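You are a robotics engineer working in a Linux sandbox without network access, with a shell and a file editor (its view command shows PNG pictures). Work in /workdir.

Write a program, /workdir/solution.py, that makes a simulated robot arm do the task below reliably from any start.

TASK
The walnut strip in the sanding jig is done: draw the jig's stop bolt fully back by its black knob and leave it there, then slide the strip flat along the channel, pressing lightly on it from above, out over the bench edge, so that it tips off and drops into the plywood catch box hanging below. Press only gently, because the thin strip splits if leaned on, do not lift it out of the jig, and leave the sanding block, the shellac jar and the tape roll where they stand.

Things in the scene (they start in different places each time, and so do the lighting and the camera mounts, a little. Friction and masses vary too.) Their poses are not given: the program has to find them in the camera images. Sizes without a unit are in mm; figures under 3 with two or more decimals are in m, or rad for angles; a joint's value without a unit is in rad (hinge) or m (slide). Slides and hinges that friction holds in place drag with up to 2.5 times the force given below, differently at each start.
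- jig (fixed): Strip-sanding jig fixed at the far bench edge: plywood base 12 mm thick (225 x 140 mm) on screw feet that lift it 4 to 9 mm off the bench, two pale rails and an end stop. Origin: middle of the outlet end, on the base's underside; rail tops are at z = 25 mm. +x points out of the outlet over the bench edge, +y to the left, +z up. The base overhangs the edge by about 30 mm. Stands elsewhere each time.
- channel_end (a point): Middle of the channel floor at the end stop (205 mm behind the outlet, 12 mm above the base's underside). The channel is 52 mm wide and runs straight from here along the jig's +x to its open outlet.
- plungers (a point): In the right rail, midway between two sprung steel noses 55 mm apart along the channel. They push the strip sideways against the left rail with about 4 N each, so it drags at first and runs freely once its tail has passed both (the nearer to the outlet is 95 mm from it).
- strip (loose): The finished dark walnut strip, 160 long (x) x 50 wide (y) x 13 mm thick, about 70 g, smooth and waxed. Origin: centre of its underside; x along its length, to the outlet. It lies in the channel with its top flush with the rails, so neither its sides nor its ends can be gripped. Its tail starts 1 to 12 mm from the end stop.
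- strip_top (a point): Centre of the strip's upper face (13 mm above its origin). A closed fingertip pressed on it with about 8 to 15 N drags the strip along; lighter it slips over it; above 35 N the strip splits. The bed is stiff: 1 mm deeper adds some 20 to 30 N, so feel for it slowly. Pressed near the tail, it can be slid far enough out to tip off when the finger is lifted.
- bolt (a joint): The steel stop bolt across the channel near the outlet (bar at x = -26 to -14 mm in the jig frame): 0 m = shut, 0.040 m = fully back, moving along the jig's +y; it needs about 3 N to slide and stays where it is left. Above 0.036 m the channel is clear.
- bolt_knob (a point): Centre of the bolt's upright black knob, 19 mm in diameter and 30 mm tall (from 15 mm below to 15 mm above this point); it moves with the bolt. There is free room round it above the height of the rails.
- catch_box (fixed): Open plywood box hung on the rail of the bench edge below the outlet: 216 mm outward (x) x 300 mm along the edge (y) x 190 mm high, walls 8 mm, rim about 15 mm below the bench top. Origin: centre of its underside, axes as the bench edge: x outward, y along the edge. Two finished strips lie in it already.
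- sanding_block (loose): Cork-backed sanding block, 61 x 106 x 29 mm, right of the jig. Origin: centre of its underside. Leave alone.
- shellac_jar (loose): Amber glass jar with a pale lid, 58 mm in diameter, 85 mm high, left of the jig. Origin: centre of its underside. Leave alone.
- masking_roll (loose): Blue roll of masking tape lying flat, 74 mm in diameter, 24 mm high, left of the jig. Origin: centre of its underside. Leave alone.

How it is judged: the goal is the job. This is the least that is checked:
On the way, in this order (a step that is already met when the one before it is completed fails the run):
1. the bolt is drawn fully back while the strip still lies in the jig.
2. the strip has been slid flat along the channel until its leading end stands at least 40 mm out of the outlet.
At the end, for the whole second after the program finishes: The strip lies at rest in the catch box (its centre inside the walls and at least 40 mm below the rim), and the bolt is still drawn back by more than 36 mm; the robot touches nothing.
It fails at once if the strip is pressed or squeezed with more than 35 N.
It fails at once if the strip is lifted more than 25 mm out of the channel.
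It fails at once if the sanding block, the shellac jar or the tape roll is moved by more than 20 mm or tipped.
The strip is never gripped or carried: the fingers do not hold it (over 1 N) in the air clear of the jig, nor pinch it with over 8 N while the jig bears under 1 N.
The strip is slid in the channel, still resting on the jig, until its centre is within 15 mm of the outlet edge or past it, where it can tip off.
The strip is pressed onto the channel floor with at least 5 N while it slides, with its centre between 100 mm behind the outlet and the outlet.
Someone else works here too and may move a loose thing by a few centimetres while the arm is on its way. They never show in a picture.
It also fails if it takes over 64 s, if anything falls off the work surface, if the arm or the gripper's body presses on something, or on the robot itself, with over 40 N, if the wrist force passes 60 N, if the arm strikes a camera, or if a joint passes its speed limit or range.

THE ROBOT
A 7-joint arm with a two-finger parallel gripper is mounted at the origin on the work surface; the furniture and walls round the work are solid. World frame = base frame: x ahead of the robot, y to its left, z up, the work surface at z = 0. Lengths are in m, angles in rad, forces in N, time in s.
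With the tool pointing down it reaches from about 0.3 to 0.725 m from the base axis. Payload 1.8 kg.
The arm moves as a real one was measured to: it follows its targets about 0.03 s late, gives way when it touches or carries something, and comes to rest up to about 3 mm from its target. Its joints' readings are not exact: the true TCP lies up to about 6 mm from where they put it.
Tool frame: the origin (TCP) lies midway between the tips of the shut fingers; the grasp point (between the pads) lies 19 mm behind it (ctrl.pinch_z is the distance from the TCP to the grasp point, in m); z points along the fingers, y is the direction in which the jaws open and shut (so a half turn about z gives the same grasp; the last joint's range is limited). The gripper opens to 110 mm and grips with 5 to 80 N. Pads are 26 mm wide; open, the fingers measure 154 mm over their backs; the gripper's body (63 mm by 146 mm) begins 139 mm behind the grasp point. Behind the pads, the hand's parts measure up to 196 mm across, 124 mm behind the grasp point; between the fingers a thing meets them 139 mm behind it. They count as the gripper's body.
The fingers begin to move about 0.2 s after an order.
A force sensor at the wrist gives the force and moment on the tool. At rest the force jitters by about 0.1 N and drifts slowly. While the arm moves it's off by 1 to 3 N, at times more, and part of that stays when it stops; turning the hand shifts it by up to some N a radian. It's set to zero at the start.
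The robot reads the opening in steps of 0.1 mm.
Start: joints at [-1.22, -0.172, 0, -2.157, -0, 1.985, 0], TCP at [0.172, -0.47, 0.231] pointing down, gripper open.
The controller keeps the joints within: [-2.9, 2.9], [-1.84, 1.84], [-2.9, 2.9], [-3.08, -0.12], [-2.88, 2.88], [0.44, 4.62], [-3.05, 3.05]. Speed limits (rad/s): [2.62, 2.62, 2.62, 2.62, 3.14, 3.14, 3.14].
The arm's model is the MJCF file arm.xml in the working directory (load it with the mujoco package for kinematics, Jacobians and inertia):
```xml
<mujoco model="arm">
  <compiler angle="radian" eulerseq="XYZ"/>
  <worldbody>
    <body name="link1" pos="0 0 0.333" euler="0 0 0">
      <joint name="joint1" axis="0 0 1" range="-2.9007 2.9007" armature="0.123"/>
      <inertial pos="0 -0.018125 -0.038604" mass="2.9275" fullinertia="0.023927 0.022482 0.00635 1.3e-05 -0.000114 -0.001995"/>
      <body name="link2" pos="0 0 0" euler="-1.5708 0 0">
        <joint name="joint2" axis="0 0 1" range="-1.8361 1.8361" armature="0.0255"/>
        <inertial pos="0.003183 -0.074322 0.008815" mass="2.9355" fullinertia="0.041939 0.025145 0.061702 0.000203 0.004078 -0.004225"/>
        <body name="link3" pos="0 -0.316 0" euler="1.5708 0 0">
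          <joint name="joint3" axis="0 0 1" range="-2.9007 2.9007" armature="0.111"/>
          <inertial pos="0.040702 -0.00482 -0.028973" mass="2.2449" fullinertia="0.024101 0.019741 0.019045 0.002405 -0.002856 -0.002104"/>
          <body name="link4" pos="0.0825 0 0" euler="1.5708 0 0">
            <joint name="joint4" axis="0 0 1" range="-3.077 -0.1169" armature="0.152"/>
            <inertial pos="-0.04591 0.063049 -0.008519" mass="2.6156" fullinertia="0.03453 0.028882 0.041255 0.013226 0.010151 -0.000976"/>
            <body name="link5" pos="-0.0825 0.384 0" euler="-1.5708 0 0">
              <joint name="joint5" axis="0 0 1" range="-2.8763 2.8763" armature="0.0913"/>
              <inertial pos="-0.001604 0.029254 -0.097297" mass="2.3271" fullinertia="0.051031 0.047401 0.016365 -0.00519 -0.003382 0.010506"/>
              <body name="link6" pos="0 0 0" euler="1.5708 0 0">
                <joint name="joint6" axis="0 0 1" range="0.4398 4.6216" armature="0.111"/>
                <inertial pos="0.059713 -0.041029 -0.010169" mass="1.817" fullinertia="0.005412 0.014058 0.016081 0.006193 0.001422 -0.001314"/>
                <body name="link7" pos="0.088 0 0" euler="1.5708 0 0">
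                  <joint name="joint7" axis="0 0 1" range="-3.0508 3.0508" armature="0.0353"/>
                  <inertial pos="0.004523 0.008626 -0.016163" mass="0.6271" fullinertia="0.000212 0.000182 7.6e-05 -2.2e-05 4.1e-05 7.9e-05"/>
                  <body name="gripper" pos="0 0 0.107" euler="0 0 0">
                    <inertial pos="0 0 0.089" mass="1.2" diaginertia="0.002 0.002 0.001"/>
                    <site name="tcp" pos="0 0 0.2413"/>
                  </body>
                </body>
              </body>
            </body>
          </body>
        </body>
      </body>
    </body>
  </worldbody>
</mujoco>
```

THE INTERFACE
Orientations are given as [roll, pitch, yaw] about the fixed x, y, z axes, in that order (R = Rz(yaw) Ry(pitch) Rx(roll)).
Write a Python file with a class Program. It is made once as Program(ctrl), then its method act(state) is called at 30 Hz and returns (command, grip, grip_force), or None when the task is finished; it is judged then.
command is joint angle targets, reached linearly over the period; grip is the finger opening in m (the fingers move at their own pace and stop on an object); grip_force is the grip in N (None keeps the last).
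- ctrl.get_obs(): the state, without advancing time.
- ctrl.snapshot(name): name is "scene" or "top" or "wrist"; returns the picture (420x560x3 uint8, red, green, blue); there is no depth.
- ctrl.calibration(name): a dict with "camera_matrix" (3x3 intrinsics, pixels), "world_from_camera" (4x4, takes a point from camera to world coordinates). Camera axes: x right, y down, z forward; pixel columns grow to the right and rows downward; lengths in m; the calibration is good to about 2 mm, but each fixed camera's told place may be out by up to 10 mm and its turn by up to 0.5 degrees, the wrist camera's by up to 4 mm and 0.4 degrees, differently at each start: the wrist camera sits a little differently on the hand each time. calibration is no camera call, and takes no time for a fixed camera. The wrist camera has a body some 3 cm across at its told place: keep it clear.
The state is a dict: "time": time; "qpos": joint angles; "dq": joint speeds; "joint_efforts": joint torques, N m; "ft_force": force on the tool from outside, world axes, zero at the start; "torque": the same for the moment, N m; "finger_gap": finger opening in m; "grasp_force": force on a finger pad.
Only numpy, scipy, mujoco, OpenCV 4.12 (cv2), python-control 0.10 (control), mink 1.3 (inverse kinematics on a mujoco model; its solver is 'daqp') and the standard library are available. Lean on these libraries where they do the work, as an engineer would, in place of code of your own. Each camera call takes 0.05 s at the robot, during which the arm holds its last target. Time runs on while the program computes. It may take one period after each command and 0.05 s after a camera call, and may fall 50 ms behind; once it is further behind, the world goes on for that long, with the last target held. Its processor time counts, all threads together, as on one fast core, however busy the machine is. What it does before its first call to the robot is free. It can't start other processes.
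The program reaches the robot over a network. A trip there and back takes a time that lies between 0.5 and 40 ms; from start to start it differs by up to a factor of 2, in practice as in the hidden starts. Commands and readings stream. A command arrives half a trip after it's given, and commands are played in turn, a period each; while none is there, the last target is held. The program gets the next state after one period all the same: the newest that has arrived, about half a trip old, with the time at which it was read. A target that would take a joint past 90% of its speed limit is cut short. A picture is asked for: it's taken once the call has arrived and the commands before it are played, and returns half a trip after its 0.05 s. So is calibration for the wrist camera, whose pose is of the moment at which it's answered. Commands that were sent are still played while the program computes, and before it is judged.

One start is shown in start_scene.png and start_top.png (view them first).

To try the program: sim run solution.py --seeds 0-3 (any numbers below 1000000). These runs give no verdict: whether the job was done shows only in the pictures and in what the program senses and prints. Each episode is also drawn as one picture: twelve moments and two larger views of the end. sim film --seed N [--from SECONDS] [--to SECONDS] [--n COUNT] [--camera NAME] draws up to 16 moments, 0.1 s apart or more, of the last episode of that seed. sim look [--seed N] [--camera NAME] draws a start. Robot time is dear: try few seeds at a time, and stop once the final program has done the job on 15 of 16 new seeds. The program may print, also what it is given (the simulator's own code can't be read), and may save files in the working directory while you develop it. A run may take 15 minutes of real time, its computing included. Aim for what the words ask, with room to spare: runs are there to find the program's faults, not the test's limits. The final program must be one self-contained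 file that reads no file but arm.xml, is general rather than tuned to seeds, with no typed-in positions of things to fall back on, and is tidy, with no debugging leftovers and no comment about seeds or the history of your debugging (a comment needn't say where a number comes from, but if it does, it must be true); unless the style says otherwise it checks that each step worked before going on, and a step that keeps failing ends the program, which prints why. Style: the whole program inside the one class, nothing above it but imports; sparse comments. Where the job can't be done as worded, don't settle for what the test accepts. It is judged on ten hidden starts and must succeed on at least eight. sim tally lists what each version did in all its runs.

View /workdir/start_scene.png

View /workdir/start_top.png

```bash
cd /workdir; ls -la; sim --help; sim run --help; sim look --help; sim film --help; nproc
```

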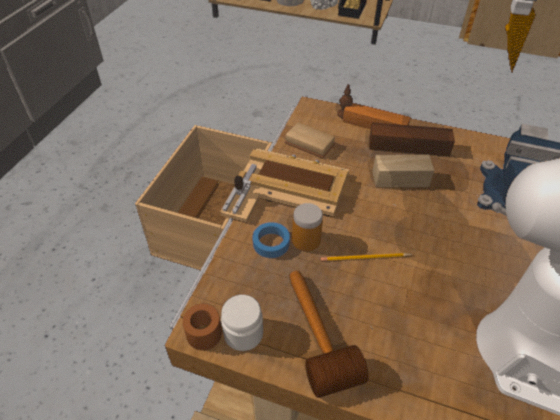

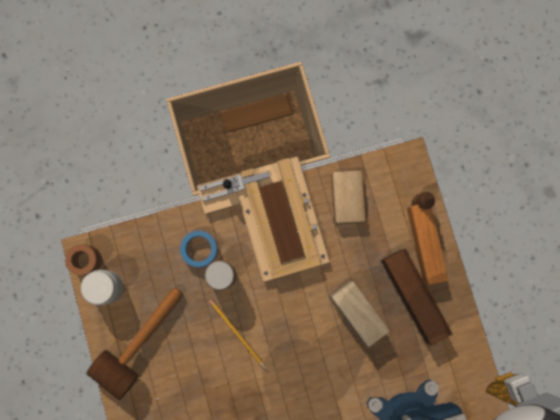

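```text
total 628
drwxr-xr-x  3 agent agent   4096 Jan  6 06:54 .
drwxr-xr-x 23 root  root    4096 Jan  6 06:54 ..
-rw-r--r--  1 agent agent   2519 Jan  1  1970 arm.xml
drwxr-xr-x  2 agent agent   4096 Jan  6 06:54 pics
-rw-r--r--  1 agent agent 375462 Jan  1  1970 start_scene.png
-rw-r--r--  1 agent agent 248475 Jan  1  1970 start_top.png
usage: sim [-h] {run,look,film,tally} ...

positional arguments:
  {run,look,film,tally}

options:
  -h, --help            show this help message and exit
usage: sim run [-h] [--seeds SEEDS] [--film] program

positional arguments:
  program

options:
  -h, --help     show this help message and exit
  --seeds SEEDS
  --film
usage: sim look [-h] [--seed SEED] [--camera CAMERA]

options:
  -h, --help       show this help message and exit
  --seed SEED
  --camera CAMERA
usage: sim film [-h] [--seed SEED] [--from START] [--to STOP] [--n N]
                [--camera CAMERA]

options:
  -h, --help       show this help message and exit
  --seed SEED
  --from START
  --to STOP
  --n N
  --camera CAMERA
4
```

```bash
cd /workdir; for s in 1 2 3 4; do sim look --seed $s --camera top; done; sim look --seed 1 --camera wrist; sim look --seed 1; ls pics; sim tally
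```

```text
picture: /workdir/pics/look_1.png
picture: /workdir/pics/look_2.png
picture: /workdir/pics/look_3.png
picture: /workdir/pics/look_4.png
picture: /workdir/pics/look_5.png
picture: /workdir/pics/look_6.png
look_1.png
look_2.png
look_3.png
look_4.png
look_5.png
look_6.png
no runs yet
```

```bash
cd /workdir; python -c "
import cv2,numpy as np
I=[cv2.imread(f'pics/look_{i}.png') for i in range(1,7)]
print([i.shape for i in I])
I=[cv2.resize(i,(560,420)) for i in I]
cv2.imwrite('m.png',np.vstack([np.hstack(I[:3]),np.hstack(I[3:])]))"
```

View /workdir/m.png

```text
[(420, 560, 3), (420, 560, 3), (420, 560, 3), (420, 560, 3), (420, 560, 3), (420, 560, 3)]
```

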